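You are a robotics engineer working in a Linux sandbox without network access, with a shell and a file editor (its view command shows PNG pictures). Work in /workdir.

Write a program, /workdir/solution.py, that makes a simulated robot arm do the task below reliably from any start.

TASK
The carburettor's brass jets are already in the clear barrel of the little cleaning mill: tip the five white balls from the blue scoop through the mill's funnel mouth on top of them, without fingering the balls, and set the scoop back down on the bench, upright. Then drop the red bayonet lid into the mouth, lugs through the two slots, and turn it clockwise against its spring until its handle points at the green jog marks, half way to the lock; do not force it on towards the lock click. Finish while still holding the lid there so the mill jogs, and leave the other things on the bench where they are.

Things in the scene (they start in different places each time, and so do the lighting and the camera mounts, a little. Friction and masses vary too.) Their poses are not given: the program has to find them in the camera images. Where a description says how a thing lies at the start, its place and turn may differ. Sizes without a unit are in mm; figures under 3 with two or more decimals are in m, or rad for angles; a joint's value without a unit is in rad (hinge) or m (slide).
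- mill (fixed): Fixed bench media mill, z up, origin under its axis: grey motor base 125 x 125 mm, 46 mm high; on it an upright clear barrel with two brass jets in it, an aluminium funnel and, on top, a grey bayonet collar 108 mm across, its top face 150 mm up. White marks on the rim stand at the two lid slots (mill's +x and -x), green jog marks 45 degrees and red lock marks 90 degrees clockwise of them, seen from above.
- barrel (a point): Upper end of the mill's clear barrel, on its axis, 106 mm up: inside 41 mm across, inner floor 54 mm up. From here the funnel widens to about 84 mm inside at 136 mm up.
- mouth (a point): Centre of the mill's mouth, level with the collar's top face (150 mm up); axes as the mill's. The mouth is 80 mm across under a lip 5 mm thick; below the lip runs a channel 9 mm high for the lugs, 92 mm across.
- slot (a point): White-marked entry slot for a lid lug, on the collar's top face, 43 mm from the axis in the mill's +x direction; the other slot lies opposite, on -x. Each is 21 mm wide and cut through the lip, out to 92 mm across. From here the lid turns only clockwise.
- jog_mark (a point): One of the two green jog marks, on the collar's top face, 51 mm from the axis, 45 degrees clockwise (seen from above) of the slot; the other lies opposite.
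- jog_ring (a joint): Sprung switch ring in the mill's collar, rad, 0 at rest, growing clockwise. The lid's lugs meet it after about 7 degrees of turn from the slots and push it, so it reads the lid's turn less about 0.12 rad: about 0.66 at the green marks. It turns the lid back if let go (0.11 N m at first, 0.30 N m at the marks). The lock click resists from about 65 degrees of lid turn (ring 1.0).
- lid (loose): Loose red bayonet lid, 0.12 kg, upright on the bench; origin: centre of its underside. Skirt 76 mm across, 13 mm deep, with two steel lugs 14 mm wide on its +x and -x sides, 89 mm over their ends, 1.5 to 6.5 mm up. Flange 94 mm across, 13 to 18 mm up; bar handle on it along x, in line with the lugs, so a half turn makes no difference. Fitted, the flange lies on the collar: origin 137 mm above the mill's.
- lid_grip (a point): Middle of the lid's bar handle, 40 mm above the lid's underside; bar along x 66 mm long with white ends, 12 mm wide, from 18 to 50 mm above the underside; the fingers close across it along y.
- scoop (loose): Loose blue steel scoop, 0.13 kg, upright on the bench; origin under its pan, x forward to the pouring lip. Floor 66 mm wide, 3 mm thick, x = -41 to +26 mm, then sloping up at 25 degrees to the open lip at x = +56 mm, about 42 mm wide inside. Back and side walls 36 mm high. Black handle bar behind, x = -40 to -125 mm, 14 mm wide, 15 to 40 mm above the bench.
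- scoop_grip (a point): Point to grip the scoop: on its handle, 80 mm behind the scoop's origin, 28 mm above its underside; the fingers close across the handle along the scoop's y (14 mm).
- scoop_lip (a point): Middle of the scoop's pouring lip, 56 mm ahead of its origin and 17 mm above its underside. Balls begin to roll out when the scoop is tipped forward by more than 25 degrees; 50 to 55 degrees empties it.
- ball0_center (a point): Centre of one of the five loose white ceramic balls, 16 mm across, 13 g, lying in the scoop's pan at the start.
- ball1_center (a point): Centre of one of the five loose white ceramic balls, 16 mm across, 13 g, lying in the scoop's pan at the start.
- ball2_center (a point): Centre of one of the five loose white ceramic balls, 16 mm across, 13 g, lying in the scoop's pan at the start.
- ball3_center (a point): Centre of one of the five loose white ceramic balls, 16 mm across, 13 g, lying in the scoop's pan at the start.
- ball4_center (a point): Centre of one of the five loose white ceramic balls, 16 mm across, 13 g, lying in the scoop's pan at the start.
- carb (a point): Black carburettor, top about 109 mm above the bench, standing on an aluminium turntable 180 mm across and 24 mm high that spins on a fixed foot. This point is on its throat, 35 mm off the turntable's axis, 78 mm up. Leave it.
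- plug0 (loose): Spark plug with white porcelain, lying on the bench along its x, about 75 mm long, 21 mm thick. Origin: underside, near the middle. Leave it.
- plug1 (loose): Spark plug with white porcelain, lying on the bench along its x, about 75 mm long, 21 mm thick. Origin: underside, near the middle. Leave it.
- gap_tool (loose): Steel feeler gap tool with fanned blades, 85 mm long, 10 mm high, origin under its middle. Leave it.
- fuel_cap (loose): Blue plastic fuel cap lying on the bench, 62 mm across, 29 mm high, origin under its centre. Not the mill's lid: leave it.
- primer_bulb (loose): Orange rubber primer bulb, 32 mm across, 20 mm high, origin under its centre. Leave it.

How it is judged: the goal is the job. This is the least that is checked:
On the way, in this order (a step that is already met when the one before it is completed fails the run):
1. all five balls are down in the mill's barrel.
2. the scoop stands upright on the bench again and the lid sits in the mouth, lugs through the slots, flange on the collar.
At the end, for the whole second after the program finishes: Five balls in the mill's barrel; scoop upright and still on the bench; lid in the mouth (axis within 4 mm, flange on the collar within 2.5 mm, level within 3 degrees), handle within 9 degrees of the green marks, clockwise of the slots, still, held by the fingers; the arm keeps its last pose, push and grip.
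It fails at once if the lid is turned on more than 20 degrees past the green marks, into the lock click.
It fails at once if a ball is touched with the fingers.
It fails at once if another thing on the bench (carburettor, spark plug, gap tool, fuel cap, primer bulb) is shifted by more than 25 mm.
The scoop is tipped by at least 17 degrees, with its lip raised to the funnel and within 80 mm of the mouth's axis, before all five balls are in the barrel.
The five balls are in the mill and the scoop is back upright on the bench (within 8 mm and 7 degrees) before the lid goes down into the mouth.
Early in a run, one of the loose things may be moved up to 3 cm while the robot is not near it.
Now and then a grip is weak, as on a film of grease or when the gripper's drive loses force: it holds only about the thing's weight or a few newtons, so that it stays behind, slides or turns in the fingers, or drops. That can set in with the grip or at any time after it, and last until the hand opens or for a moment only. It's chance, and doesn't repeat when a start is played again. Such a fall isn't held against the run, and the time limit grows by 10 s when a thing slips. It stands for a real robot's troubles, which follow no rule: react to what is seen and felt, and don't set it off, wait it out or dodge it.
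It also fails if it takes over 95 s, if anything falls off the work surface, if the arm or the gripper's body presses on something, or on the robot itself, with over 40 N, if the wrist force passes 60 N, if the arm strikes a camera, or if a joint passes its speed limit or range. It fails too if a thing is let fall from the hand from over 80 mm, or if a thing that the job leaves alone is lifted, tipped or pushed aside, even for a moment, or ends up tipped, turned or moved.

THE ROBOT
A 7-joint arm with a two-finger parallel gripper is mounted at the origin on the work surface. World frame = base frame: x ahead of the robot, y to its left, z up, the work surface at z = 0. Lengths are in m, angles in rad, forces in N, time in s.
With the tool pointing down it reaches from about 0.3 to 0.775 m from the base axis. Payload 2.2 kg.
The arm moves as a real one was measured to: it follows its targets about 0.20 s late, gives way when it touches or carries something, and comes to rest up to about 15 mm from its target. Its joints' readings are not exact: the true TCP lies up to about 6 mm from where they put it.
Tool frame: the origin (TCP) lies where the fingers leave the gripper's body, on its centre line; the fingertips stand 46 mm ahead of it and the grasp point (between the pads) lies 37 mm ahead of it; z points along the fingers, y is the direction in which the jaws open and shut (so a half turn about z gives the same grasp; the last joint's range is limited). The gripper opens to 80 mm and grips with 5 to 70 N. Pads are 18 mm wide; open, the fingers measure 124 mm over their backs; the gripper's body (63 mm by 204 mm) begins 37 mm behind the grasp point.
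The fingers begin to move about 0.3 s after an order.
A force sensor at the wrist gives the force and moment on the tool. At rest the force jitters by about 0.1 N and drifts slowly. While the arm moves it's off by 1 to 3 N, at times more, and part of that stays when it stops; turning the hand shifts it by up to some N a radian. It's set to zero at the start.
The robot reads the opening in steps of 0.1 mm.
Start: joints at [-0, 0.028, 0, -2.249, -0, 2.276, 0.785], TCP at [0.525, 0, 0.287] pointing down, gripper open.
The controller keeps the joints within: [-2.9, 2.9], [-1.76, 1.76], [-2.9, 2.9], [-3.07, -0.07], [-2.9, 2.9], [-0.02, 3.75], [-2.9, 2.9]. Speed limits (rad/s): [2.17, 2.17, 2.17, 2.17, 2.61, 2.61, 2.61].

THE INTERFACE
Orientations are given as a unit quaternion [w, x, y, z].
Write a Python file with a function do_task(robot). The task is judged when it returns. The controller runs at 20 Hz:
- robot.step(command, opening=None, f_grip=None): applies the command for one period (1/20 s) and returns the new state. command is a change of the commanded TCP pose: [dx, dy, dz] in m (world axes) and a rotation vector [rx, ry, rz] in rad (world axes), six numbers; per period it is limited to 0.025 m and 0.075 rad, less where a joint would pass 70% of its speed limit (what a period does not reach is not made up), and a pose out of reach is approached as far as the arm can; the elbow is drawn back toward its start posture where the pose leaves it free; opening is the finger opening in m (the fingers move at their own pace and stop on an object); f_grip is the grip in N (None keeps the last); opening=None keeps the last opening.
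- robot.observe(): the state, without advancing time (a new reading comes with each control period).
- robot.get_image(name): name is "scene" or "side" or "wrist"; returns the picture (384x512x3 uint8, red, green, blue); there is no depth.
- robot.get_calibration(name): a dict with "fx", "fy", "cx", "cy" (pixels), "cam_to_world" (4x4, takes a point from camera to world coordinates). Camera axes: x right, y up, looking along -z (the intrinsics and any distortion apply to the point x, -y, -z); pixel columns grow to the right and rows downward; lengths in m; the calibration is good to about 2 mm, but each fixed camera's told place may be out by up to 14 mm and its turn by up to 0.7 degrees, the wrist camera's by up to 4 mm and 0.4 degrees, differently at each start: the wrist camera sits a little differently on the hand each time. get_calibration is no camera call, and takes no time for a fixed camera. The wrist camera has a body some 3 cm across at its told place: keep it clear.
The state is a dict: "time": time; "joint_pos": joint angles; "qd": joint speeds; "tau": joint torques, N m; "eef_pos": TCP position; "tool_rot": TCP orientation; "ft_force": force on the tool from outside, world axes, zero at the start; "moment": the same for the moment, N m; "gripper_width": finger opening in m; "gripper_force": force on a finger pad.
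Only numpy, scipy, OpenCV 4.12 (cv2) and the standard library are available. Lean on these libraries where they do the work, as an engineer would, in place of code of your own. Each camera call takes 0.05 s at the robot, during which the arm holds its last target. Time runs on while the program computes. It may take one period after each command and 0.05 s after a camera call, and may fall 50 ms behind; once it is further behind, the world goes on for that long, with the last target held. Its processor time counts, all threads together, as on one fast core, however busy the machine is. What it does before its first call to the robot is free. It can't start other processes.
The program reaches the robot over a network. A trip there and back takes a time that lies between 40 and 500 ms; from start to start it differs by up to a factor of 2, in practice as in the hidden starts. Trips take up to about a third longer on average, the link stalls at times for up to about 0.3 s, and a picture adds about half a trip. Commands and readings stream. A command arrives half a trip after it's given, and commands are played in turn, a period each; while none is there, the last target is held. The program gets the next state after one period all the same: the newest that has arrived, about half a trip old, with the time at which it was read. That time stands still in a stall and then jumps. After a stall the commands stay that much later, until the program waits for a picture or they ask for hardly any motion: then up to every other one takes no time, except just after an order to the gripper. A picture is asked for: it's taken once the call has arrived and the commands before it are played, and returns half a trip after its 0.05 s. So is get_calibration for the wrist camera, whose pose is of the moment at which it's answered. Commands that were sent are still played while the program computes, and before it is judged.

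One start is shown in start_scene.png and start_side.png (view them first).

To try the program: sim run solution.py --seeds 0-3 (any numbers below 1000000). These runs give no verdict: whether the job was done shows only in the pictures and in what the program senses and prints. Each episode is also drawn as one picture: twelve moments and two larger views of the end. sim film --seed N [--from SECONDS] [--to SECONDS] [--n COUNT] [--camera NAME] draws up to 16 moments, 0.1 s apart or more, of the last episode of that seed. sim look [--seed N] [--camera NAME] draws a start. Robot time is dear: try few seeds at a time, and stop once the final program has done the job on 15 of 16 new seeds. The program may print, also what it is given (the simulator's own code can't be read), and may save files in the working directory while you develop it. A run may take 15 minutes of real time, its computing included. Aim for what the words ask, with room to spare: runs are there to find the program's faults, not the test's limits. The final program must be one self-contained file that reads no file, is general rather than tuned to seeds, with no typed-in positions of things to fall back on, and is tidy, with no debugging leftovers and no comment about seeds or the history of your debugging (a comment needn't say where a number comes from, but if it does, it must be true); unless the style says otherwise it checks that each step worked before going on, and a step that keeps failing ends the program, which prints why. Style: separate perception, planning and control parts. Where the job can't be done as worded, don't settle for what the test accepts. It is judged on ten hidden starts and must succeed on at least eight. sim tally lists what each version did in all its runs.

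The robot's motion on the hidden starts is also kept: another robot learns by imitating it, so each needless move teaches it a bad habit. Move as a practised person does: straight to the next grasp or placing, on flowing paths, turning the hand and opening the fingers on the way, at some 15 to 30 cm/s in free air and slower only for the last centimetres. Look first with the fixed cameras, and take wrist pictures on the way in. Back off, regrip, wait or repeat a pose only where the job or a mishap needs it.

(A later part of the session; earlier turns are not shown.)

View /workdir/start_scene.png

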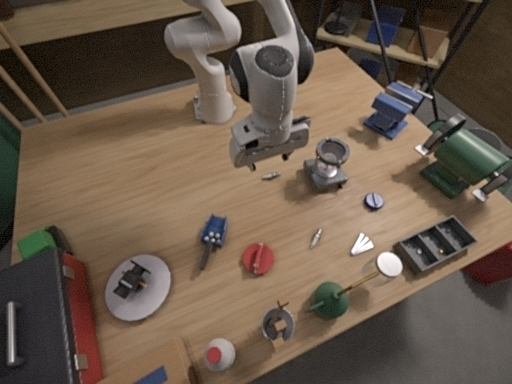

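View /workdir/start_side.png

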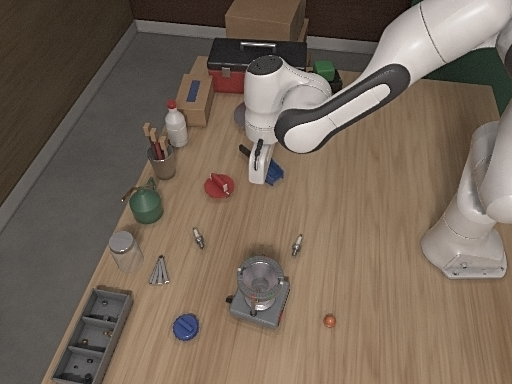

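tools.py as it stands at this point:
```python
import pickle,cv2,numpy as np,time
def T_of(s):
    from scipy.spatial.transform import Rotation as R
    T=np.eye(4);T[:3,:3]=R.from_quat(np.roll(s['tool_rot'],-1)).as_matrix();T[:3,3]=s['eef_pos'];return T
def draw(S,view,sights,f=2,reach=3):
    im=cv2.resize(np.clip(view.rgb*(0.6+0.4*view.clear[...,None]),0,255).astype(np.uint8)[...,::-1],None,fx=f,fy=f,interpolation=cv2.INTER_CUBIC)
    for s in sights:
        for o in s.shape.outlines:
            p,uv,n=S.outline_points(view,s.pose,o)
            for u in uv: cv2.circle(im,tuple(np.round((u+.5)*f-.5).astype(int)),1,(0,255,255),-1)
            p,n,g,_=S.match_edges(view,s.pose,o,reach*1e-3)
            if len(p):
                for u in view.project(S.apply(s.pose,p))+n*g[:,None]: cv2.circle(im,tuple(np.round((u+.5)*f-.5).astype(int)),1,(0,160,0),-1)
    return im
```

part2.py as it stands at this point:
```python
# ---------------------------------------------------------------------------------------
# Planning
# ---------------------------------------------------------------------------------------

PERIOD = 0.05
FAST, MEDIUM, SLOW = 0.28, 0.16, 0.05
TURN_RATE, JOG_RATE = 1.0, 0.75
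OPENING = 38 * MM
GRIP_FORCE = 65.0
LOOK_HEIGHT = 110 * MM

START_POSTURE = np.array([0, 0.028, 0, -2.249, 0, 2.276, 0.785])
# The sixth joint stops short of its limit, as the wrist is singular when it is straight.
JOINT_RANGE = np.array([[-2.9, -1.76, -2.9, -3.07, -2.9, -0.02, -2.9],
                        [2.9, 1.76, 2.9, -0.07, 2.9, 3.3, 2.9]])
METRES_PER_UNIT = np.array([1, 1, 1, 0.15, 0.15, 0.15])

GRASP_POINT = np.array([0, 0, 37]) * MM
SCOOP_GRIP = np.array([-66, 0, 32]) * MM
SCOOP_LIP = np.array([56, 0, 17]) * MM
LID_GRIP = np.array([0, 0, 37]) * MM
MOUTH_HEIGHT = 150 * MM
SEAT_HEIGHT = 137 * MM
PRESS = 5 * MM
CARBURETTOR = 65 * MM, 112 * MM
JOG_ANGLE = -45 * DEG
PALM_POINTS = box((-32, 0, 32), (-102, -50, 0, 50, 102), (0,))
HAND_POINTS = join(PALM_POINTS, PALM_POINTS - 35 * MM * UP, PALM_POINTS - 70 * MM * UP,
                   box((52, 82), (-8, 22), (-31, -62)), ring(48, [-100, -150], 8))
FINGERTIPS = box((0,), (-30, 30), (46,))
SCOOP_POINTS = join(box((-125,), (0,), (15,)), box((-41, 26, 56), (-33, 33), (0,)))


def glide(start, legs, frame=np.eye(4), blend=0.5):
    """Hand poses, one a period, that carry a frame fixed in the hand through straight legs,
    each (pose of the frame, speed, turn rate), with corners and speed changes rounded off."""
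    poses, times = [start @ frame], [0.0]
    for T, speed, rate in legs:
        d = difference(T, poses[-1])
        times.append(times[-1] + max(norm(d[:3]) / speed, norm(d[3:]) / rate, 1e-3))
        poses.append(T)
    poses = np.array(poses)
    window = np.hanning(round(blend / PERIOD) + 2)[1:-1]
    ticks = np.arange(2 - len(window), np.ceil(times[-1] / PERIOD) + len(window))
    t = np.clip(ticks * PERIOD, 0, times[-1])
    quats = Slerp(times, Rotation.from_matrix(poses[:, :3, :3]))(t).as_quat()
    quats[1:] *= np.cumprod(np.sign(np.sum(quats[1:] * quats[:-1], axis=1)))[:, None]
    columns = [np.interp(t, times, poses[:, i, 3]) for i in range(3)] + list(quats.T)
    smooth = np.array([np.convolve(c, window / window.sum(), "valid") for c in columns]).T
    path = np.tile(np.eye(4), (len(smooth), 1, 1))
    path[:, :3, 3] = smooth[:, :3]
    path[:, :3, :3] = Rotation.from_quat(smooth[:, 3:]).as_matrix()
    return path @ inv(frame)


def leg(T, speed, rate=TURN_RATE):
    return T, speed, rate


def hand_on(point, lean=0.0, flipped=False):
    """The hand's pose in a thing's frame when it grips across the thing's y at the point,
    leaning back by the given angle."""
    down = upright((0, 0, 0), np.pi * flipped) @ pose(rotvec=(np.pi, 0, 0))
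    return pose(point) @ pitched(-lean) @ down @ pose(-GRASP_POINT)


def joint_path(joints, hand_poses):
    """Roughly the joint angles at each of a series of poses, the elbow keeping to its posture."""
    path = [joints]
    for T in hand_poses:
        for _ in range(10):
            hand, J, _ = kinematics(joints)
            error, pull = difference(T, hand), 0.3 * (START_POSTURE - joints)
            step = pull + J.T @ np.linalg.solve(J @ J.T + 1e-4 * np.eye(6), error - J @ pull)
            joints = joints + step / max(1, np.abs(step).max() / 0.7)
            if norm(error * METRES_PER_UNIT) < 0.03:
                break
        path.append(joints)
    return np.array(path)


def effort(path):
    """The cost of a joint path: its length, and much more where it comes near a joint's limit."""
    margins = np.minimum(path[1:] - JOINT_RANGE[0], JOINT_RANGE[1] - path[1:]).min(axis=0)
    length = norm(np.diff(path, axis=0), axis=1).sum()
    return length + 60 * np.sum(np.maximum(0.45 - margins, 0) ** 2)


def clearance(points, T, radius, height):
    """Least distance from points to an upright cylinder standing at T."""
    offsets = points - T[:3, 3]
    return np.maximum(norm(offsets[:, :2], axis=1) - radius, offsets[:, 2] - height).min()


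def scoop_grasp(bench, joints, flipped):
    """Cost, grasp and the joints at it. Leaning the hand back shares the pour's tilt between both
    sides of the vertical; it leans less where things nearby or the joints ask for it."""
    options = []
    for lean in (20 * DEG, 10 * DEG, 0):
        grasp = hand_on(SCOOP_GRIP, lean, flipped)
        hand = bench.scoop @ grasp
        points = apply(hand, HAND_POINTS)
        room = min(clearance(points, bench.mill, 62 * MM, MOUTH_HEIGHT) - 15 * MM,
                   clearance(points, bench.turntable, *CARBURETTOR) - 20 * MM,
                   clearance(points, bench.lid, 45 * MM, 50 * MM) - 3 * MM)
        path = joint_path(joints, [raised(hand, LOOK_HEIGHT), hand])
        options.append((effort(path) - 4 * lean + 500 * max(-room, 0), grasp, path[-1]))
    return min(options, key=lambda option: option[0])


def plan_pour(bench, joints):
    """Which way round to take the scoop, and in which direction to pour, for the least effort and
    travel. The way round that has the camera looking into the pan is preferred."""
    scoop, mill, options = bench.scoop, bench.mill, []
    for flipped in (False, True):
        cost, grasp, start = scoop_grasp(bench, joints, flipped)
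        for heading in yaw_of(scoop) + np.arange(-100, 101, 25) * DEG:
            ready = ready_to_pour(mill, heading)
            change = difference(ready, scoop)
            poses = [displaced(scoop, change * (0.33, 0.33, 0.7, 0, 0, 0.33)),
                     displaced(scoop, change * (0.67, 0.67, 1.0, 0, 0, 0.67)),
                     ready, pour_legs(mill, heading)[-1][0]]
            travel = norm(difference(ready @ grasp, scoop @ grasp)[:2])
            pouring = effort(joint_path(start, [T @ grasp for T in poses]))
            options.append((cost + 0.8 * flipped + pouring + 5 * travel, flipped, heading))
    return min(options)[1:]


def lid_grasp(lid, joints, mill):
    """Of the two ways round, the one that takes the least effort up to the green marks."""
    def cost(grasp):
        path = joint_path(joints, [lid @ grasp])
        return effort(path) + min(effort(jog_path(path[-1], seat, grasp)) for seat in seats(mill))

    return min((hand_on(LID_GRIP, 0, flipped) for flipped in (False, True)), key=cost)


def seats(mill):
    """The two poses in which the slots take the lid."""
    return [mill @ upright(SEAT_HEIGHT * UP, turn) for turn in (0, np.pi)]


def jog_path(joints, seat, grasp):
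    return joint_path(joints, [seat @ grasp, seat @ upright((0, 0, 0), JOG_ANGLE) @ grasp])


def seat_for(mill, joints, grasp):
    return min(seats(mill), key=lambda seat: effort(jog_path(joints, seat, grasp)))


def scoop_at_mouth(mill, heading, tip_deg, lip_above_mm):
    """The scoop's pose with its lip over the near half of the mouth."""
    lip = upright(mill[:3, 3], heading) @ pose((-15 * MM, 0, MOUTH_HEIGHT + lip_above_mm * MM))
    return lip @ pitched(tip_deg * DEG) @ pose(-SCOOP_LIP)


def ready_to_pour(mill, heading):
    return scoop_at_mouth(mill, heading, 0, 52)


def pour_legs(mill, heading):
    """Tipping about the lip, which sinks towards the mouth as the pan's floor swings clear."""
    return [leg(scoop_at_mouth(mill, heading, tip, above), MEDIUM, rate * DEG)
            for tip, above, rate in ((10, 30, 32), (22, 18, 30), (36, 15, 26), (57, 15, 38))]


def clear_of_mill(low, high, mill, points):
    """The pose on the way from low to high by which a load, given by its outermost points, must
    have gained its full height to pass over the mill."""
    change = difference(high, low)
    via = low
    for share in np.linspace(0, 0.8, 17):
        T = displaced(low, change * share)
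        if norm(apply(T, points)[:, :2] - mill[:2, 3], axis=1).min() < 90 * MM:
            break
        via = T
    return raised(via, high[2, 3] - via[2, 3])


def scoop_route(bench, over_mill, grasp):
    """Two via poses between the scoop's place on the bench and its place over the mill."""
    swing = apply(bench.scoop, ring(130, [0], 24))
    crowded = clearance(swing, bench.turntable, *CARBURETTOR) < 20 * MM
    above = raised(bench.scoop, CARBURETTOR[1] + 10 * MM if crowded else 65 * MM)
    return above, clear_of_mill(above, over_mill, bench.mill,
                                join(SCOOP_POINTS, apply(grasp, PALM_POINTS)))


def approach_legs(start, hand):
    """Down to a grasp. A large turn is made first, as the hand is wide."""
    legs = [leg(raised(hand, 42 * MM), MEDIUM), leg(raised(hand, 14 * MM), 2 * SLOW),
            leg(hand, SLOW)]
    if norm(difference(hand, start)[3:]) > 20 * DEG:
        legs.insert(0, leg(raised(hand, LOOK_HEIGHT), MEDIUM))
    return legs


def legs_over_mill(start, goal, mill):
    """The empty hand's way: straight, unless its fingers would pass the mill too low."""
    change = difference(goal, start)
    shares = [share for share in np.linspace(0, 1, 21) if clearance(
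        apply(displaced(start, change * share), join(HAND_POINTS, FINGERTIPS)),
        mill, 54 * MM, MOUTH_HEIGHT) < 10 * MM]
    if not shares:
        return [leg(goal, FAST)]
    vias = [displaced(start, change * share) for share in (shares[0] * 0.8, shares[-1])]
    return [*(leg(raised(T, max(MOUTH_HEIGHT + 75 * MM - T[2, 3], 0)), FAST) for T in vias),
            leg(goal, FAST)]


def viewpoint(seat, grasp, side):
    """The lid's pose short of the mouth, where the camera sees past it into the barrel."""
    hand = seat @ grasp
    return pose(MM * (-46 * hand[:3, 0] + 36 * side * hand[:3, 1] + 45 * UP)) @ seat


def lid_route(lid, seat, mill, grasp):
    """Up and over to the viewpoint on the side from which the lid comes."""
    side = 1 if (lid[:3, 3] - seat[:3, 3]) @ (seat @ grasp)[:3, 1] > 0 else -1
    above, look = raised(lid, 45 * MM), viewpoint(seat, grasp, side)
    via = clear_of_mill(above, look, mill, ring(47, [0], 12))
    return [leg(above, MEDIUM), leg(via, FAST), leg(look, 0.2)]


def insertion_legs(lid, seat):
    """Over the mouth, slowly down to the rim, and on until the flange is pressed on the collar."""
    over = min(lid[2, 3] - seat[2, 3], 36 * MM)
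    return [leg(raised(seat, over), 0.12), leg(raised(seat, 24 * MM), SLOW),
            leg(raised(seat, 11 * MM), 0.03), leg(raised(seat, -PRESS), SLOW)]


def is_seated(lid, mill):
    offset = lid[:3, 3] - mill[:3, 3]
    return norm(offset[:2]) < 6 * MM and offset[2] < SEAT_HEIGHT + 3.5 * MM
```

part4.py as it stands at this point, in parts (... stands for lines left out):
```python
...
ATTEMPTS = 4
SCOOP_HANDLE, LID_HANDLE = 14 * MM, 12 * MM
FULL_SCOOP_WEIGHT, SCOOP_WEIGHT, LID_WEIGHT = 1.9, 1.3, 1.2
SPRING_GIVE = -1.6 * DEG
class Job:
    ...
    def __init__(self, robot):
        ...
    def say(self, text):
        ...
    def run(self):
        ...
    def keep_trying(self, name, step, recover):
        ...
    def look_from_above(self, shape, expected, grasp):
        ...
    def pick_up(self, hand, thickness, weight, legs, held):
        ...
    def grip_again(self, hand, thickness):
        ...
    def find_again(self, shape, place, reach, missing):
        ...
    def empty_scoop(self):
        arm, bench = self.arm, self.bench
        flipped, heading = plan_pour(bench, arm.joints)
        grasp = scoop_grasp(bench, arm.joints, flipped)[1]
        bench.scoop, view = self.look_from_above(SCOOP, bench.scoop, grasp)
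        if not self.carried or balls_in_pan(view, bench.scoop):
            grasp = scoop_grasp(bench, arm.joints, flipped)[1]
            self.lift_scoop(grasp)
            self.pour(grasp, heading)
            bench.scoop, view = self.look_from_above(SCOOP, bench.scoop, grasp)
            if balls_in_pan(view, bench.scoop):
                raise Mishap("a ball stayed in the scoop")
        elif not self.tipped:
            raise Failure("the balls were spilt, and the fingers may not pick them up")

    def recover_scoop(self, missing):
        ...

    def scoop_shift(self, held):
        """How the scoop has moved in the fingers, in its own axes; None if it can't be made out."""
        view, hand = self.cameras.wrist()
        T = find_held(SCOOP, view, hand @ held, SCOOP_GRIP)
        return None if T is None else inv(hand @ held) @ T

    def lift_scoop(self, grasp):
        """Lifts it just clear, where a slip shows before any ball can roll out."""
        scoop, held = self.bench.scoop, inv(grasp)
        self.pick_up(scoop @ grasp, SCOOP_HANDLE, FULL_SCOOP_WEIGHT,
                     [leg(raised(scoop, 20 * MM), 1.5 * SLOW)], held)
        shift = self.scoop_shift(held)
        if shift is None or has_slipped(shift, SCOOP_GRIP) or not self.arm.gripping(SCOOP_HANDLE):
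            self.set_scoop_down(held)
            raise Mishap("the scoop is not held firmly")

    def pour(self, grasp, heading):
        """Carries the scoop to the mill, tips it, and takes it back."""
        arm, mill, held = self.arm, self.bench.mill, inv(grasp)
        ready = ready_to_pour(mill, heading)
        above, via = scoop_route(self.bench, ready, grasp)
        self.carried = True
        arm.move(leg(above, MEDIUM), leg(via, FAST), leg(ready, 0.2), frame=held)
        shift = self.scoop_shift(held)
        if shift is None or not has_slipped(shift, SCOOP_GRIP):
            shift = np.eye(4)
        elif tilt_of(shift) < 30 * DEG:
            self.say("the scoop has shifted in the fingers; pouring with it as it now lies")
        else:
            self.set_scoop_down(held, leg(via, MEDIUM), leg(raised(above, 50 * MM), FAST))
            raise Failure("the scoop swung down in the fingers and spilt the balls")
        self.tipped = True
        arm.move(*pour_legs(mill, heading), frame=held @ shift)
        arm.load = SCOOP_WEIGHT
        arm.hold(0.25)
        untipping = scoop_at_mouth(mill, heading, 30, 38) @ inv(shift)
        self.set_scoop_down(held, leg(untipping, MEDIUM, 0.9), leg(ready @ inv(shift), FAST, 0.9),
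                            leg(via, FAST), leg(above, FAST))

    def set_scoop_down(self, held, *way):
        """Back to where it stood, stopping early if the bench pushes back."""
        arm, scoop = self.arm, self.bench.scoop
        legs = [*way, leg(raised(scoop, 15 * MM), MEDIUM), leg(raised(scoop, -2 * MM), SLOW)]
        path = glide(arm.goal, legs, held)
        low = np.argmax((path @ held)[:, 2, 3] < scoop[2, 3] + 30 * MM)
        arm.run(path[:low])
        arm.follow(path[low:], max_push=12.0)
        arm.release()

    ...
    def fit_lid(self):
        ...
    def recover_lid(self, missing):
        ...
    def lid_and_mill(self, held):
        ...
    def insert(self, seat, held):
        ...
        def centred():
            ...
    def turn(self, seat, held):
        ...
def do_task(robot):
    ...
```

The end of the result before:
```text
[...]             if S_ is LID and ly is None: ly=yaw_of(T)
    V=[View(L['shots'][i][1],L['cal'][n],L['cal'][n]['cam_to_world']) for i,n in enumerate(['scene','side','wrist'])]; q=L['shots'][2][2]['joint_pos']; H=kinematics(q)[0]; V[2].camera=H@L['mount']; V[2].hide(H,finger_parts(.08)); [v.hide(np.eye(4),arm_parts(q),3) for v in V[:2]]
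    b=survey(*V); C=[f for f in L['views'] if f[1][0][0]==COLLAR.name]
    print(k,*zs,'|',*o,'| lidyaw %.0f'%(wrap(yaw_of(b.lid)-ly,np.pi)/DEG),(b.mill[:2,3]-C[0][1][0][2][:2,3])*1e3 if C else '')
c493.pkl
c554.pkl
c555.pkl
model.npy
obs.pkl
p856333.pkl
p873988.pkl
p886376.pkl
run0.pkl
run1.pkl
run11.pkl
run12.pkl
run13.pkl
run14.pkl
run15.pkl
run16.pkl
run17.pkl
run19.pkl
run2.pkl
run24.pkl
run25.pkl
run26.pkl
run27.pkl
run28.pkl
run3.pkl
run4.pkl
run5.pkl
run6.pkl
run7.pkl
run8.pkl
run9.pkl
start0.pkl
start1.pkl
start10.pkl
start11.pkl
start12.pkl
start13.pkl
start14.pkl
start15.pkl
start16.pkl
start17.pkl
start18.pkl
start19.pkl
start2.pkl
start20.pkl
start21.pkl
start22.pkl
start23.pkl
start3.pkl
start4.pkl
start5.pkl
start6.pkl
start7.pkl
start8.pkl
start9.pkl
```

```bash
cd /workdir && mkdir -p bak && cp part*.py bak/ && python3 - <<'P'
s=open('part2.py').read()
old=s[s.index('def ready_to_pour'):s.index('def clear_of_mill')]
new='''def ready_to_pour(mill, heading):
    """The full scoop is carried nose up, so that the balls lie still against its back wall."""
    return scoop_at_mouth(mill, heading, -CARRY_TILT, 76)


def pour_legs(mill, heading):
    """Tipping about the lip, which sinks towards the mouth as the pan's floor swings clear."""
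    return [leg(scoop_at_mouth(mill, heading, tip, above), MEDIUM, rate * DEG)
            for tip, above, rate in ((10, 30, 38), (22, 18, 30), (36, 15, 26), (57, 15, 38))]


'''
s=s.replace(old,new).replace('JOG_ANGLE = -45 * DEG\n','JOG_ANGLE = -45 * DEG\nCARRY_TILT = 12\n')
old=s[s.index('def scoop_route'):s.index('def approach_legs')]
new='''def scoop_route(bench, over_mill, grasp):
    """Two via poses between the scoop's place on the bench and its place over the mill. They are
    as far nose up as that place, turned about a point behind the hand so that no part dips."""
    swing = apply(bench.scoop, ring(130, [0], 24))
    crowded = clearance(swing, bench.turntable, *CARBURETTOR) < 20 * MM
    behind = np.array([-150, 0, 60]) * MM
    above = (raised(bench.scoop, CARBURETTOR[1] + 10 * MM if crowded else 65 * MM)
             @ pose(behind) @ pitched(-tilt_of(over_mill)) @ pose(-behind))
    points = join(SCOOP_POINTS, apply(grasp, join(PALM_POINTS, CAMERA_POINTS)))
    return above, clear_of_mill(above, over_mill, bench.mill, points)


'''
s=s.replace(old,new)
s=s.replace('''HAND_POINTS = join(PALM_POINTS, PALM_POINTS - 35 * MM * UP, PALM_POINTS - 70 * MM * UP,
                   box((52, 82), (-8, 22), (-31, -62)), ring(48, [-100, -150], 8))
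''','''CAMERA_POINTS = box((52, 82), (-8, 22), (-31, -62))
HAND_POINTS = join(PALM_POINTS, PALM_POINTS - 35 * MM * UP, PALM_POINTS - 70 * MM * UP,
                   CAMERA_POINTS, ring(48, [-100, -150], 8))
''')
old='''            poses = [displaced(scoop, change * (0.33, 0.33, 0.7, 0, 0, 0.33)),
                     displaced(scoop, change * (0.67, 0.67, 1.0, 0, 0, 0.67)),
                     ready, pour_legs(mill, heading)[-1][0]]
'''
new='''            poses = [displaced(scoop, change * (share, share, rise, 0, 0, share))
                     @ pitched(-CARRY_TILT * DEG) for share, rise in ((0.2, 0.6), (0.6, 1.0))]
            poses += [ready, pour_legs(mill, heading)[-1][0]]
'''
assert old in s; s=s.replace(old,new)
open('part2.py','w').write(s)
P
cat > plan_test2.py <<'P'
import sys
from tools import *
D=sys.argv[1]
open('S2.py','w').write(''.join(open(f'{D}/part{i}.py').read() for i in range(5)))
from S2 import *
import S2
if len(sys.argv)>2: S2.CARRY_TILT=float(sys.argv[2])
np.set_printoptions(precision=2,suppress=True,linewidth=220)
rng=np.random.default_rng(1); R=[]
def track(q,path,pull):
    Q=[]
    for T in path:
        h,J,_=kinematics(q); P=np.linalg.pinv(J); q=q+P@difference(T,h)+pull*(np.eye(7)-P@J)@(START_POSTURE-q)
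        Q.append(q)
    return np.array(Q)
for k in range(200):
    while 1:
        mill=upright((rng.uniform(.42,.58),rng.uniform(.14,.28),0),rng.uniform(-.45,.45)); sc=upright((rng.uniform(.37,.61),rng.uniform(-.31,.04),0),rng.uniform(-np.pi,np.pi)); lid=upright((rng.uniform(.5,.72),rng.uniform(-.2,.08),0),rng.uniform(-1.6,1.6)); tt=upright((rng.uniform(.55,.68),rng.uniform(-.48,-.33),0),0)
        pts=apply(sc,SCOOP_POINTS)
        if norm(sc[:2,3])>.45 and norm(sc[:2,3]-mill[:2,3])>.2 and norm(lid[:2,3]-mill[:2,3])>.17 and norm(pts[:,:2]-lid[:2,3],axis=1).min()>.075 and norm(pts[:,:2]-mill[:2,3],axis=1).min()>.11 and norm(pts[:,:2]-tt[:2,3],axis=1).min()>.125: break
    B=Bench(mill,sc,lid,tt)
    q=START_POSTURE.copy(); H=[kinematics(q)[0]]; Q=[q]
    def go(legs,fr=np.eye(4)):
        p=glide(H[-1],legs,fr); H.extend(p); Q.extend(track(Q[-1],p,.05))
    fl,hd=plan_pour(B,q); g=scoop_grasp(B,q,fl)[1]; go(legs_over_mill(H[-1],raised(sc@g,LOOK_HEIGHT),mill)); g=scoop_grasp(B,Q[-1],fl)[1]; go([leg(sc@g,.1)]); fr=inv(g); n0=len(H)
    ready=ready_to_pour(mill,hd); ab,via=scoop_route(B,ready,g); go([leg(raised(sc,.02),.075)],fr)
    go([leg(ab,MEDIUM),leg(via,FAST),leg(ready,.2)],fr); n1=len(H); go(pour_legs(mill,hd),fr); n2=len(H)
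    lv=ready if D=='bak' else scoop_at_mouth(mill,hd,0,64); ab,via=scoop_route(B,lv,g)
    go([leg(scoop_at_mouth(mill,hd,30,38),MEDIUM,.9),leg(lv,FAST,.9),leg(via,FAST),leg(ab,FAST),leg(sc,.1)],fr)
    SP=join(box((-125,),(0,),(15,)),box((-41,0,26),(-33,0,33),(0,)),box((56,),(-24,24),(12,)))
    dr=pose(SCOOP_GRIP-.005*UP)@pitched(20*DEG)@pose(-SCOOP_GRIP)
    c=lambda HH,P,f=np.eye(4),o=(mill,54e-3,.15): 1e3*min(clearance(apply(T@f,P),*o) for T in HH)
    Q=np.array(Q); m=np.minimum(Q-JOINT_RANGE[0],JOINT_RANGE[1]+[0,0,0,0,0,.45,0]-Q).min(0); V=(abs(np.diff(Q,axis=0))/.05/np.array([2.17]*4+[2.61]*3)).max(1)
    R.append([m.min(),m.argmin()+1,Q[:,5].max(),V[n0:].max(),c(H[n0:],SP,fr),c(H[n0:n1],SP,fr@dr),c(H[n2+20:],SP,fr@dr),c(H[n0:],HAND_POINTS),c(H[n0:],HAND_POINTS,o=(tt,*CARBURETTOR)),c(H[n0:],SP,fr,o=(tt,*CARBURETTOR)),np.degrees(tilt_of(g@pose(rotvec=(np.pi,0,0)))),fl,np.maximum(V/.52,1).sum()*.05,*sc[:2,3],np.degrees(yaw_of(sc))])
R=np.array(R); print('margin joint q6 speed c_scoop droop_out droop_back c_hand carb_hand carb_scoop lean flip T')
for p in (0,5,50,95,100): print(p,np.percentile(R,p,axis=0))
print(R.mean(0)); print(R[np.argsort(R[:,0])[:3]]); print(R[np.argsort(-R[:,3])[:4]]); print(R[np.argsort(R[:,7])[:3]])
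P
python3 plan_test2.py bak; python3 plan_test2.py .
```

```text
margin joint q6 speed c_scoop droop_out droop_back c_hand carb_hand carb_scoop lean flip T
0 [   0.13    4.      2.3     0.34   10.9     0.46   -0.05   27.32  -14.52   61.84    0.      0.     10.4     0.37   -0.31 -177.81]
5 [   0.32    4.      2.4     0.36   10.9     0.46   -0.05   53.85   20.36   70.07    0.      0.     10.9     0.4    -0.3  -151.24]
50 [  0.54   4.     2.73   0.46  10.9    1.48  -0.05  93.75 129.28 151.14  20.     0.    12.5    0.48  -0.18   3.66]
95 [  0.8    7.     2.96   0.64  10.9    1.48  -0.05 101.77 302.68 315.28  20.     1.    14.3    0.59  -0.01 155.05]
100 [  0.82   7.     3.02   0.8   10.9    1.48  -0.05 103.44 383.58 384.32  20.     1.    15.2    0.61   0.04 179.54]
[  0.55   4.64   2.7    0.47  10.9    1.22  -0.05  88.29 138.86 166.85  12.95   0.35  12.56   0.49  -0.17  -3.39]
[[  0.13   4.     2.95   0.5   10.9    1.48  -0.05  93.75 229.31 189.56   0.     0.    13.3    0.38  -0.31 -62.28]
 [  0.21   4.     3.01   0.38  10.9    1.48  -0.05  93.75 204.98 176.75   0.     0.    12.65   0.4   -0.21 -16.05]
 [  0.26   4.     3.02   0.47  10.9    1.48  -0.05  93.75 280.36 240.83   0.     0.    12.45   0.42  -0.17 -39.76]]
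[[   0.29    7.      2.72    0.8    10.9     1.48   -0.05   85.35   21.82   93.58   10.      1.     11.89    0.47   -0.14  162.91]
 [   0.57    4.      2.77    0.72   10.9     1.48   -0.05   85.11  116.03  167.2    20.      1.     12.43    0.47   -0.24 -143.37]
 [   0.64    7.      2.72    0.71   10.9     1.48   -0.05   62.71  173.36  252.1    20.      1.     11.02    0.45   -0.05 -166.05]
 [   0.53    4.      2.75    0.7    10.9     1.48   -0.05   80.92   65.06  122.7    20.      1.     12.36    0.48   -0.29 -128.06]]
[[   0.82    4.      2.3     0.43   10.9     0.46   -0.05   27.32  341.66  333.68   20.      1.     12.5     0.5     0.02 -130.16]
 [   0.38    7.      2.47    0.55   10.9     1.48   -0.05   28.73  356.5   315.15   20.      1.     13.51    0.56    0.01 -114.54]
 [   0.4     4.      2.95    0.35   10.9     0.46   -0.05   29.15  294.56  257.22    0.      0.     11.9     0.49   -0.01  -34.9 ]]
margin joint q6 speed c_scoop droop_out droop_back c_hand carb_hand carb_scoop lean flip T
0 [  -0.08    4.      2.29    0.34   10.91   15.81    6.17   19.74  -14.79   61.84    0.      0.     10.85    0.37   -0.31 -177.81]
5 [   0.25    4.      2.36    0.38   10.91   15.92    6.17   53.67   20.36   69.69    0.      0.     11.55    0.4    -0.3  -151.24]
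50 [  0.54   4.     2.73   0.47  10.91  15.92   6.17  93.75 128.07 150.23  20.     0.    13.15   0.48  -0.18   3.66]
95 [  0.81   7.     3.     0.65  10.91  15.92   6.17  99.4  320.47 311.87  20.     1.    14.95   0.59  -0.01 155.05]
100 [  0.82   7.     3.05   0.88  10.91  15.92   6.17  99.61 446.27 384.32  20.     1.    16.55   0.61   0.04 179.54]
[  0.54   4.55   2.7    0.49  10.91  15.92   6.17  86.25 140.24 165.77  14.1    0.41  13.17   0.49  -0.17  -3.39]
[[ -0.08   7.     2.93   0.6   10.91  15.92   6.17  83.25 122.03  62.72  10.     0.    15.02   0.53  -0.3  -63.58]
 [  0.11   4.     3.04   0.38  10.91  15.92   6.17  93.75 204.98 174.57   0.     0.    13.15   0.4   -0.21 -16.05]
 [  0.13   4.     2.99   0.85  10.91  15.92   6.17  84.66 229.31 186.79   0.     0.    14.76   0.38  -0.31 -62.28]]
[[   0.25    4.      2.98    0.88   10.91   15.92    6.17   76.67  181.23  134.77    0.      0.     13.74    0.39   -0.25  -67.36]
 [   0.13    4.      2.99    0.85   10.91   15.92    6.17   84.66  229.31  186.79    0.      0.     14.76    0.38   -0.31  -62.28]
 [   0.2     4.      3.03    0.84   10.91   15.92    6.17   79.72  280.36  237.33    0.      0.     13.4     0.42   -0.17  -39.76]
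 [   0.64    7.      2.72    0.71   10.91   15.81    6.17   67.2   173.36  252.1    20.      1.     11.47    0.45   -0.05 -166.05]]
[[   0.82    4.      2.3     0.42   10.91   15.92    6.17   19.74  341.66  331.67   20.      1.     13.05    0.5     0.02 -130.16]
 [   0.32    4.      2.95    0.52   10.91   15.92    6.17   22.18  294.56  252.31    0.      0.     12.35    0.49   -0.01  -34.9 ]
 [   0.82    4.      2.35    0.49   10.91   15.92    6.17   25.23  357.72  311.21   20.      1.     13.35    0.56    0.01 -114.54]]
```

```bash
cd /workdir && python3 - <<'P'
s=open('part2.py').read()
old=s[s.index('def scoop_route'):s.index('def approach_legs')]
new='''def scoop_route(bench, over_mill, grasp):
    """Two via poses between the scoop's place on the bench and its place over the mill, which
    are as far nose up as that place."""
    swing = apply(bench.scoop, ring(130, [0], 24))
    crowded = clearance(swing, bench.turntable, *CARBURETTOR) < 20 * MM
    above = raised(nose_up(bench.scoop, tilt_of(over_mill)),
                   CARBURETTOR[1] + 10 * MM if crowded else 65 * MM)
    points = join(SCOOP_POINTS, apply(grasp, join(PALM_POINTS, CAMERA_POINTS)))
    return above, clear_of_mill(above, over_mill, bench.mill, points)


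'''
s=s.replace(old,new)
s=s.replace('CARRY_TILT = 12\n','CARRY_TILT = 12 * DEG\n').replace('pitched(-CARRY_TILT * DEG)','pitched(-CARRY_TILT)')
s=s.replace('''    """The full scoop is carried nose up, so that the balls lie still against its back wall."""
    return scoop_at_mouth(mill, heading, -CARRY_TILT, 76)
''','''    return scoop_at_mouth(mill, heading, -CARRY_TILT / DEG, 76)


def leaving_mill(mill, heading):
    return scoop_at_mouth(mill, heading, 0, 64)
''')
s=s.replace('''def scoop_grasp(''','''def nose_up(scoop, angle):
    """The scoop tipped back about a point behind the hand, so that nothing dips."""
    behind = np.array([-150, 0, 40]) * MM
    return scoop @ pose(behind) @ pitched(-angle) @ pose(-behind)


def lifted(scoop):
    """Just clear of the bench and nose up, so that the balls lie still against the back wall."""
    return raised(nose_up(scoop, CARRY_TILT), 6 * MM)


def scoop_grasp(''')
old='''        hand = bench.scoop @ grasp
        points = apply(hand, HAND_POINTS)
'''
new='''        hand, tilted = bench.scoop @ grasp, lifted(bench.scoop) @ grasp
        points = join(apply(hand, HAND_POINTS), apply(tilted, HAND_POINTS))
'''
assert old in s; s=s.replace(old,new)
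s=s.replace('[raised(hand, LOOK_HEIGHT), hand])','[raised(hand, LOOK_HEIGHT), hand, tilted])')
s=s.replace('Cost, grasp and the joints at it.','Cost, grasp and the joints after it.')
open('part2.py','w').write(s)
s=open('part4.py').read()
s=s.replace('[leg(raised(scoop, 20 * MM), 1.5 * SLOW)], held)','[leg(lifted(scoop), 2 * SLOW)], held)')
old=s[s.index('        above, via = scoop_route'):s.index('    def set_scoop_down')]
new='''        above, via = scoop_route(self.bench, ready, grasp)
        self.carried = True
        arm.move(leg(above, MEDIUM), leg(via, FAST), leg(ready, 0.2), frame=held)
        shift = self.scoop_shift(held)
        leaving = leaving_mill(mill, heading)
        above, via = scoop_route(self.bench, leaving, grasp)
        if shift is None or not has_slipped(shift, SCOOP_GRIP):
            shift = np.eye(4)
        elif tilt_of(ready @ shift) < 30 * DEG:
            self.say("the scoop has shifted in the fingers; pouring with it as it now lies")
        else:
            self.set_scoop_down(held, *(leg(raised(T, 50 * MM), MEDIUM) for T in (via, above)))
            raise Failure("the scoop swung down in the fingers and spilt the balls")
        self.tipped = True
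        arm.move(*pour_legs(mill, heading), frame=held @ shift)
        arm.load = SCOOP_WEIGHT
        arm.hold(0.25)
        untipping, back = scoop_at_mouth(mill, heading, 30, 40), inv(shift)
        self.set_scoop_down(held, leg(untipping @ back, MEDIUM, 0.9),
                            leg(leaving @ back, FAST, 0.9), leg(via @ back, FAST), leg(above, FAST))

'''
s=s.replace(old,new)
open('part4.py','w').write(s)
s=open('plan_test2.py').read()
s=s.replace("go([leg(raised(sc,.02),.075)],fr)","go([leg(lifted(sc),.1)],fr)").replace("np.degrees(yaw_of(sc))])\nR=","np.degrees(yaw_of(sc)),(np.minimum(Q-JOINT_RANGE[0],JOINT_RANGE[1]+[0,0,0,0,0,.45,0]-Q).min(1).argmin()),n0,n1,n2,np.degrees(wrap(hd-yaw_of(sc)))])\nR=")
open('plan_test2.py','w').write(s)
P
awk 'length>100{print FILENAME": "FNR}' part*.py; python3 plan_test2.py .
```

```text
part2.py: 109
margin joint q6 speed c_scoop droop_out droop_back c_hand carb_hand carb_scoop lean flip T
0 [   0.13    1.      2.31    0.32   10.91   15.85    6.17   11.38  -20.37   61.84    0.      0.     10.85    0.37   -0.31 -177.81    0.     49.    102.    153.    -75.  ]
5 [   0.27    4.      2.4     0.39   10.91   15.92    6.17   46.18   21.01   69.76    0.      0.     11.55    0.4    -0.3  -151.24   10.     53.    112.9   163.9   -50.  ]
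50 [  0.52   4.     2.72   0.48  10.91  15.92   6.17  93.75 128.07 150.5   20.     0.    13.18   0.48  -0.18   3.66 124.    65.   135.   186.    37.5 ]
95 [  0.8    7.     3.19   0.7   10.91  15.92   6.17  99.4  324.75 314.37  20.     1.    14.95   0.59  -0.01 155.05 252.15  88.   163.   214.   100.  ]
100 [  0.82   7.     3.28   2.09  10.91  15.92   6.17  99.61 446.27 384.32  20.     1.    15.85   0.61   0.04 179.54 275.    99.   175.   226.   100.  ]
[  0.53   4.54   2.75   0.51  10.91  15.92   6.17  85.64 139.45 166.42  15.5    0.47  13.23   0.49  -0.17  -3.39 124.38  67.14 135.91 186.91  35.5 ]
[[  0.13   4.     3.28   2.09  10.91  15.92   6.17  93.75 204.98 175.89   0.     0.    13.76   0.4   -0.21 -16.05 104.    62.   132.   183.   100.  ]
 [  0.15   4.     3.28   1.23  10.91  15.92   6.17  93.75 122.59  81.22   0.     0.    14.14   0.41  -0.21 -32.62 106.    61.   137.   188.   100.  ]
 [  0.16   4.     3.22   0.41  10.91  15.92   6.17  93.75 226.83 185.6    0.     0.    13.4    0.41  -0.29 -33.51 108.    65.   137.   188.   100.  ]]
[[  0.13   4.     3.28   2.09  10.91  15.92   6.17  93.75 204.98 175.89   0.     0.    13.76   0.4   -0.21 -16.05 104.    62.   132.   183.   100.  ]
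 [  0.15   4.     3.28   1.23  10.91  15.92   6.17  93.75 122.59  81.22   0.     0.    14.14   0.41  -0.21 -32.62 106.    61.   137.   188.   100.  ]
 [  0.28   4.     3.19   1.06  10.91  15.92   6.17  85.31 275.87 353.13  20.     0.    13.57   0.49  -0.01   8.26  16.    54.   123.   174.   100.  ]
 [  0.25   4.     3.18   0.92  10.91  15.92   6.17  63.64 217.   114.65  20.     1.    15.18   0.46  -0.2  -41.2  131.    92.   167.   218.   -25.  ]]
[[   0.35    4.      3.03    0.63   10.91   15.92    6.17   11.38  320.95  256.03    0.      1.     14.43    0.49   -0.01  -34.9   124.     93.    163.    214.    -25.  ]
 [   0.57    4.      2.82    0.49   10.91   15.92    6.17   22.88  375.19  298.87   20.      1.     14.      0.52   -0.01  -57.1   256.     86.    156.    207.     25.  ]
 [   0.82    4.      2.35    0.49   10.91   15.92    6.17   23.05  357.72  314.19   20.      1.     13.3     0.56    0.01 -114.54    0.     67.    139.    190.     50.  ]]
```

```bash
cd /workdir && sed -n 105,135p part2.py; grep -n "CARRY_TILT" part2.py; cat > t21.py <<'P'
exec(open('plan_test2.py').read().replace("    B=Bench(mill,sc,lid,tt)\n","    B=Bench(mill,sc,lid,tt)\n    if abs(np.degrees(yaw_of(sc))+16.05)>.01: continue\n").split("R=np.array(R)")[0])
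print(hd-yaw_of(B.scoop)); print(Q[::6])
P
python3 t21.py .
```

```text
    return raised(nose_up(scoop, CARRY_TILT), 6 * MM)


def scoop_grasp(bench, joints, flipped):
    """Cost, grasp and the joints after it. Leaning the hand back shares the pour's tilt between both
    sides of the vertical; it leans less where things nearby or the joints ask for it."""
    options = []
    for lean in (20 * DEG, 10 * DEG, 0):
        grasp = hand_on(SCOOP_GRIP, lean, flipped)
        hand, tilted = bench.scoop @ grasp, lifted(bench.scoop) @ grasp
        points = join(apply(hand, HAND_POINTS), apply(tilted, HAND_POINTS))
        room = min(clearance(points, bench.mill, 62 * MM, MOUTH_HEIGHT) - 15 * MM,
                   clearance(points, bench.turntable, *CARBURETTOR) - 20 * MM,
                   clearance(points, bench.lid, 45 * MM, 50 * MM) - 3 * MM)
        path = joint_path(joints, [raised(hand, LOOK_HEIGHT), hand, tilted])
        options.append((effort(path) - 4 * lean + 500 * max(-room, 0), grasp, path[-1]))
    return min(options, key=lambda option: option[0])


def plan_pour(bench, joints):
    """Which way round to take the scoop, and in which direction to pour, for the least effort and
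    travel. The way round that has the camera looking into the pan is preferred."""
    scoop, mill, options = bench.scoop, bench.mill, []
    for flipped in (False, True):
        cost, grasp, start = scoop_grasp(bench, joints, flipped)
        for heading in yaw_of(scoop) + np.arange(-100, 101, 25) * DEG:
            ready = ready_to_pour(mill, heading)
            change = difference(ready, scoop)
            poses = [displaced(scoop, change * (share, share, rise, 0, 0, share))
                     @ pitched(-CARRY_TILT) for share, rise in ((0.2, 0.6), (0.6, 1.0))]
            poses += [ready, pour_legs(mill, heading)[-1][0]]
27:CARRY_TILT = 12 * DEG
105:    return raised(nose_up(scoop, CARRY_TILT), 6 * MM)
134:                     @ pitched(-CARRY_TILT) for share, rise in ((0.2, 0.6), (0.6, 1.0))]
171:    return scoop_at_mouth(mill, heading, -CARRY_TILT / DEG, 76)
1.0653302790262165
[[ 0.    0.03  0.   -2.25  0.    2.28  0.79]
 [-0.02 -0.   -0.02 -2.31 -0.    2.31  0.77]
 [-0.08 -0.08 -0.08 -2.49 -0.02  2.42  0.73]
 [-0.15 -0.12 -0.16 -2.64 -0.04  2.53  0.67]
 [-0.24 -0.11 -0.25 -2.74 -0.07  2.64  0.59]
 [-0.27 -0.1  -0.27 -2.76 -0.08  2.67  0.56]
 [-0.26 -0.07 -0.27 -2.76 -0.06  2.7   0.55]
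 [-0.25  0.03 -0.27 -2.76  0.    2.8   0.51]
 [-0.27  0.14 -0.23 -2.75  0.1   2.89  0.43]
 [-0.34  0.25 -0.14 -2.72  0.18  2.98  0.37]
 [-0.38  0.29 -0.1  -2.71  0.18  3.01  0.37]
 [-0.43  0.28 -0.05 -2.73  0.18  3.05  0.37]
 [-0.73  0.24  0.23 -2.81  0.22  3.23  0.3 ]
 [-0.83  0.24  0.3  -2.84  0.1   3.28  0.38]
 [-0.89  0.18  0.33 -2.85 -0.    3.24  0.46]
 [-1.46 -0.01  1.06 -2.87  0.57  3.07  0.02]
 [-0.95 -0.2   0.67 -2.9   0.75  2.89 -0.27]
 [-0.6  -0.31  0.4  -2.94  0.63  2.77 -0.36]
 [-0.33 -0.38  0.22 -2.93  0.48  2.67 -0.41]
 [-0.1  -0.4   0.1  -2.86  0.36  2.57 -0.48]
 [ 0.09 -0.33  0.02 -2.78  0.31  2.53 -0.58]
 [ 0.23 -0.24 -0.01 -2.68  0.3   2.5  -0.69]
 [ 0.27 -0.22 -0.03 -2.66  0.29  2.5  -0.7 ]
 [ 0.26 -0.22 -0.01 -2.65  0.16  2.48 -0.58]
 [ 0.23 -0.19  0.08 -2.59 -0.1   2.39 -0.33]
 [ 0.23 -0.14  0.14 -2.52 -0.28  2.25 -0.15]
 [ 0.24 -0.1   0.2  -2.43 -0.4   2.1  -0.03]
 [ 0.26 -0.04  0.24 -2.34 -0.48  1.94  0.06]
 [ 0.3   0.04  0.29 -2.23 -0.56  1.75  0.14]
 [ 0.37  0.16  0.32 -2.09 -0.64  1.51  0.21]
 [ 0.41  0.23  0.32 -2.01 -0.68  1.4   0.23]
 [ 0.41  0.21  0.3  -2.03 -0.67  1.43  0.22]
 [ 0.34  0.05  0.28 -2.19 -0.57  1.67  0.14]
 [ 0.27 -0.11  0.21 -2.36 -0.42  1.96 -0.01]
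 [ 0.24 -0.2   0.12 -2.51 -0.23  2.22 -0.2 ]
 [ 0.24 -0.26  0.01 -2.63 -0.03  2.38 -0.35]
 [ 0.15 -0.35 -0.05 -2.73 -0.04  2.39 -0.2 ]
 [ 0.05 -0.37 -0.1  -2.81 -0.08  2.45 -0.03]
 [-0.06 -0.31 -0.16 -2.85 -0.11  2.56  0.14]
 [-0.15 -0.19 -0.21 -2.85 -0.11  2.67  0.3 ]
 [-0.21 -0.04 -0.26 -2.81 -0.05  2.77  0.43]
 [-0.25  0.1  -0.26 -2.75  0.07  2.86  0.45]
 [-0.3   0.21 -0.18 -2.73  0.17  2.95  0.38]
 [-0.37  0.29 -0.11 -2.71  0.2   3.01  0.36]]
```

```bash
cd /workdir && python3 - <<'P'
s=open('part2.py').read()
old=s[s.index('def lifted'):s.index('def lid_grasp')]
new='''def lifted(scoop, tilt):
    """Just clear of the bench."""
    return raised(nose_up(scoop, tilt), (6 if tilt else 20) * MM)


@dataclass
class ScoopHold:
    """The hand's pose on the scoop, how far nose up the scoop is carried, the cost of taking it
    so, and the joints once it is lifted."""
    grasp: np.ndarray
    tilt: float
    cost: float
    joints: np.ndarray


def scoop_hold(bench, joints, flipped):
    """Leaning the hand back shares the pour's tilt between both sides of the vertical, and with
    the nose up the balls lie still against the back wall. Both are given up where things nearby
    or the joints ask for it."""
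    options = []
    for lean, tilt in np.array([(20, 12), (20, 0), (10, 0), (0, 0)]) * DEG:
        grasp = hand_on(SCOOP_GRIP, lean, flipped)
        hand, up = bench.scoop @ grasp, lifted(bench.scoop, tilt) @ grasp
        points = join(apply(hand, HAND_POINTS), apply(up, HAND_POINTS))
        room = min(clearance(points, bench.mill, 62 * MM, MOUTH_HEIGHT) - 15 * MM,
                   clearance(points, bench.turntable, *CARBURETTOR) - 20 * MM,
                   clearance(points, bench.lid, 45 * MM, 50 * MM) - 3 * MM)
        path = joint_path(joints, [raised(hand, LOOK_HEIGHT), hand, up])
        cost = effort(path) - 4 * (lean + tilt) + 500 * max(-room, 0)
        options.append(ScoopHold(grasp, tilt, cost, path[-1]))
    return min(options, key=lambda hold: hold.cost)


def plan_pour(bench, joints):
    """Which way round to take the scoop, and in which direction to pour, for the least effort and
    travel. The way round that has the camera looking into the pan is preferred."""
    scoop, mill, options = bench.scoop, bench.mill, []
    for flipped in (False, True):
        hold = scoop_hold(bench, joints, flipped)
        for heading in yaw_of(scoop) + np.arange(-100, 101, 25) * DEG:
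            ready = over_mill(mill, heading, hold.tilt)
            change = difference(ready, scoop)
            poses = [displaced(scoop, change * (share, share, rise, 0, 0, share))
                     @ pitched(-hold.tilt) for share, rise in ((0.33, 0.7), (0.67, 1.0))]
            poses += [ready, pour_legs(mill, heading)[-1][0]]
            travel = norm(difference(ready @ hold.grasp, scoop @ hold.grasp)[:2])
            pouring = effort(joint_path(hold.joints, [T @ hold.grasp for T in poses]))
            options.append((hold.cost + 0.8 * flipped + pouring + 5 * travel, flipped, heading))
    return min(options)[1:]


'''
s=s.replace(old,new).replace('CARRY_TILT = 12 * DEG\n','')
old=s[s.index('def ready_to_pour'):s.index('def pour_legs')]
new='''def over_mill(mill, heading, tilt):
    """Where the scoop arrives and leaves, high enough to clear the rim even if it droops."""
    return scoop_at_mouth(mill, heading, -tilt / DEG, 64 + tilt / DEG)


'''
s=s.replace(old,new)
s=s.replace('def scoop_route(bench, over_mill, grasp)','def scoop_route(bench, end, grasp)').replace('tilt_of(over_mill)','tilt_of(end)').replace('clear_of_mill(above, over_mill,','clear_of_mill(above, end,')
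s=s.replace('''"""Two via poses between the scoop's place on the bench and its place over the mill, which
    are as far nose up as that place."""''','''"""Two via poses between the scoop's place on the bench and the end pose over the mill, as far
    nose up as the latter."""''')
open('part2.py','w').write(s)
s=open('part4.py').read()
s=s.replace('''        grasp = scoop_grasp(bench, arm.joints, flipped)[1]
        bench.scoop, view = self.look_from_above(SCOOP, bench.scoop, grasp)
''','''        hold = scoop_hold(bench, arm.joints, flipped)
        bench.scoop, view = self.look_from_above(SCOOP, bench.scoop, hold.grasp)
''').replace('''            grasp = scoop_grasp(bench, arm.joints, flipped)[1]
            self.lift_scoop(grasp)
            self.pour(grasp, heading)
            bench.scoop, view = self.look_from_above(SCOOP, bench.scoop, grasp)
''','''            hold = scoop_hold(bench, arm.joints, flipped)
            self.lift_scoop(hold.grasp, hold.tilt)
            self.pour(hold.grasp, hold.tilt, heading)
            bench.scoop, view = self.look_from_above(SCOOP, bench.scoop, hold.grasp)
''').replace('def lift_scoop(self, grasp)','def lift_scoop(self, grasp, tilt)').replace('lifted(scoop)','lifted(scoop, tilt)').replace('def pour(self, grasp, heading)','def pour(self, grasp, tilt, heading)').replace('ready_to_pour(mill, heading)','over_mill(mill, heading, tilt)').replace('leaving_mill(mill, heading)','over_mill(mill, heading, 0)')
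open('part4.py','w').write(s)
s=open('plan_test2.py').read()
s=s.replace("g=scoop_grasp(B,q,fl)[1]","g=scoop_hold(B,q,fl).grasp").replace("g=scoop_grasp(B,Q[-1],fl)[1]","hh=scoop_hold(B,Q[-1],fl); g=hh.grasp").replace("ready_to_pour(mill,hd)","over_mill(mill,hd,hh.tilt)").replace("lifted(sc)","lifted(sc,hh.tilt)").replace(",n0,n1,n2,",",n0,n1,hh.tilt>0,")
open('plan_test2.py','w').write(s)
P
awk 'length>100{print FILENAME": "FNR}' part*.py; python3 plan_test2.py .
```

```text
margin joint q6 speed c_scoop droop_out droop_back c_hand carb_hand carb_scoop lean flip T
0 [   0.14    2.      2.3     0.33   10.9    12.46    6.17   23.05  -14.52   61.84    0.      0.     10.35    0.37   -0.31 -177.81    0.     49.     98.      0.    -75.  ]
5 [   0.32    4.      2.38    0.36   10.9    12.46    6.17   54.43   20.35   70.07    0.      0.     11.19    0.4    -0.3  -151.24   10.     52.95  108.      0.    -50.  ]
50 [  0.53   4.     2.72   0.46  10.91  15.92   6.17  93.75 127.04 151.14  20.     0.    12.71   0.48  -0.18   3.66 168.    64.   130.     1.    50.  ]
95 [  0.8    7.     2.97   0.64  10.91  15.92   6.17 105.05 315.61 314.37  20.     1.    14.45   0.59  -0.01 155.05 247.05  80.   153.05   1.   100.  ]
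100 [  0.82   7.     3.26   0.8   10.91  15.92   6.17 105.73 383.58 384.32  20.     1.    15.7    0.61   0.04 179.54 268.   100.   166.     1.   100.  ]
[  0.55   4.57   2.7    0.47  10.91  14.57   6.17  88.66 136.09 166.69  13.55   0.36  12.82   0.49  -0.17  -3.39 135.28  64.87 131.06   0.61  37.75]
[[  0.14   4.     2.95   0.5   10.9   12.46   6.17  93.75 229.31 189.56   0.     0.    13.15   0.38  -0.31 -62.28 225.    65.   135.     0.   100.  ]
 [  0.21   4.     3.01   0.38  10.9   12.46   6.17  93.75 204.98 176.75   0.     0.    12.55   0.4   -0.21 -16.05  98.    62.   127.     0.   100.  ]
 [  0.27   4.     3.02   0.47  10.9   12.46   6.17  93.75 280.36 240.83   0.     0.    12.3    0.42  -0.17 -39.76 219.    58.   122.     0.   100.  ]]
[[   0.29    7.      2.72    0.8    10.9    12.46    6.17   89.19   21.82   93.58   10.      1.     11.74    0.47   -0.14  162.91  159.     56.    115.      0.      0.  ]
 [   0.33    4.      2.92    0.75   10.91   15.92    6.17   99.4   153.32  245.09   20.      0.     12.5     0.46   -0.03   37.85   25.     58.    118.      1.     75.  ]
 [   0.46    4.      3.26    0.75   10.91   15.92    6.17   99.4   115.26  153.49   20.      0.     12.47    0.53   -0.18   22.49   95.     60.    122.      1.     75.  ]
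 [   0.64    7.      2.72    0.71   10.91   15.86    6.17   67.2   173.36  252.1    20.      1.     11.47    0.45   -0.05 -166.05  160.     50.    110.      1.    -25.  ]]
[[   0.82    4.      2.35    0.49   10.91   15.92    6.17   23.05  357.72  314.19   20.      1.     13.3     0.56    0.01 -114.54    0.     67.    139.      1.     50.  ]
 [   0.82    4.      2.3     0.42   10.9    12.46    6.17   27.49  341.66  333.68   20.      1.     12.6     0.5     0.02 -130.16    0.     62.    129.      0.     75.  ]
 [   0.41    4.      2.95    0.35   10.9    12.46    6.17   29.15  294.56  257.22    0.      0.     11.85    0.49   -0.01  -34.9   100.     53.    119.      0.      0.  ]]
```

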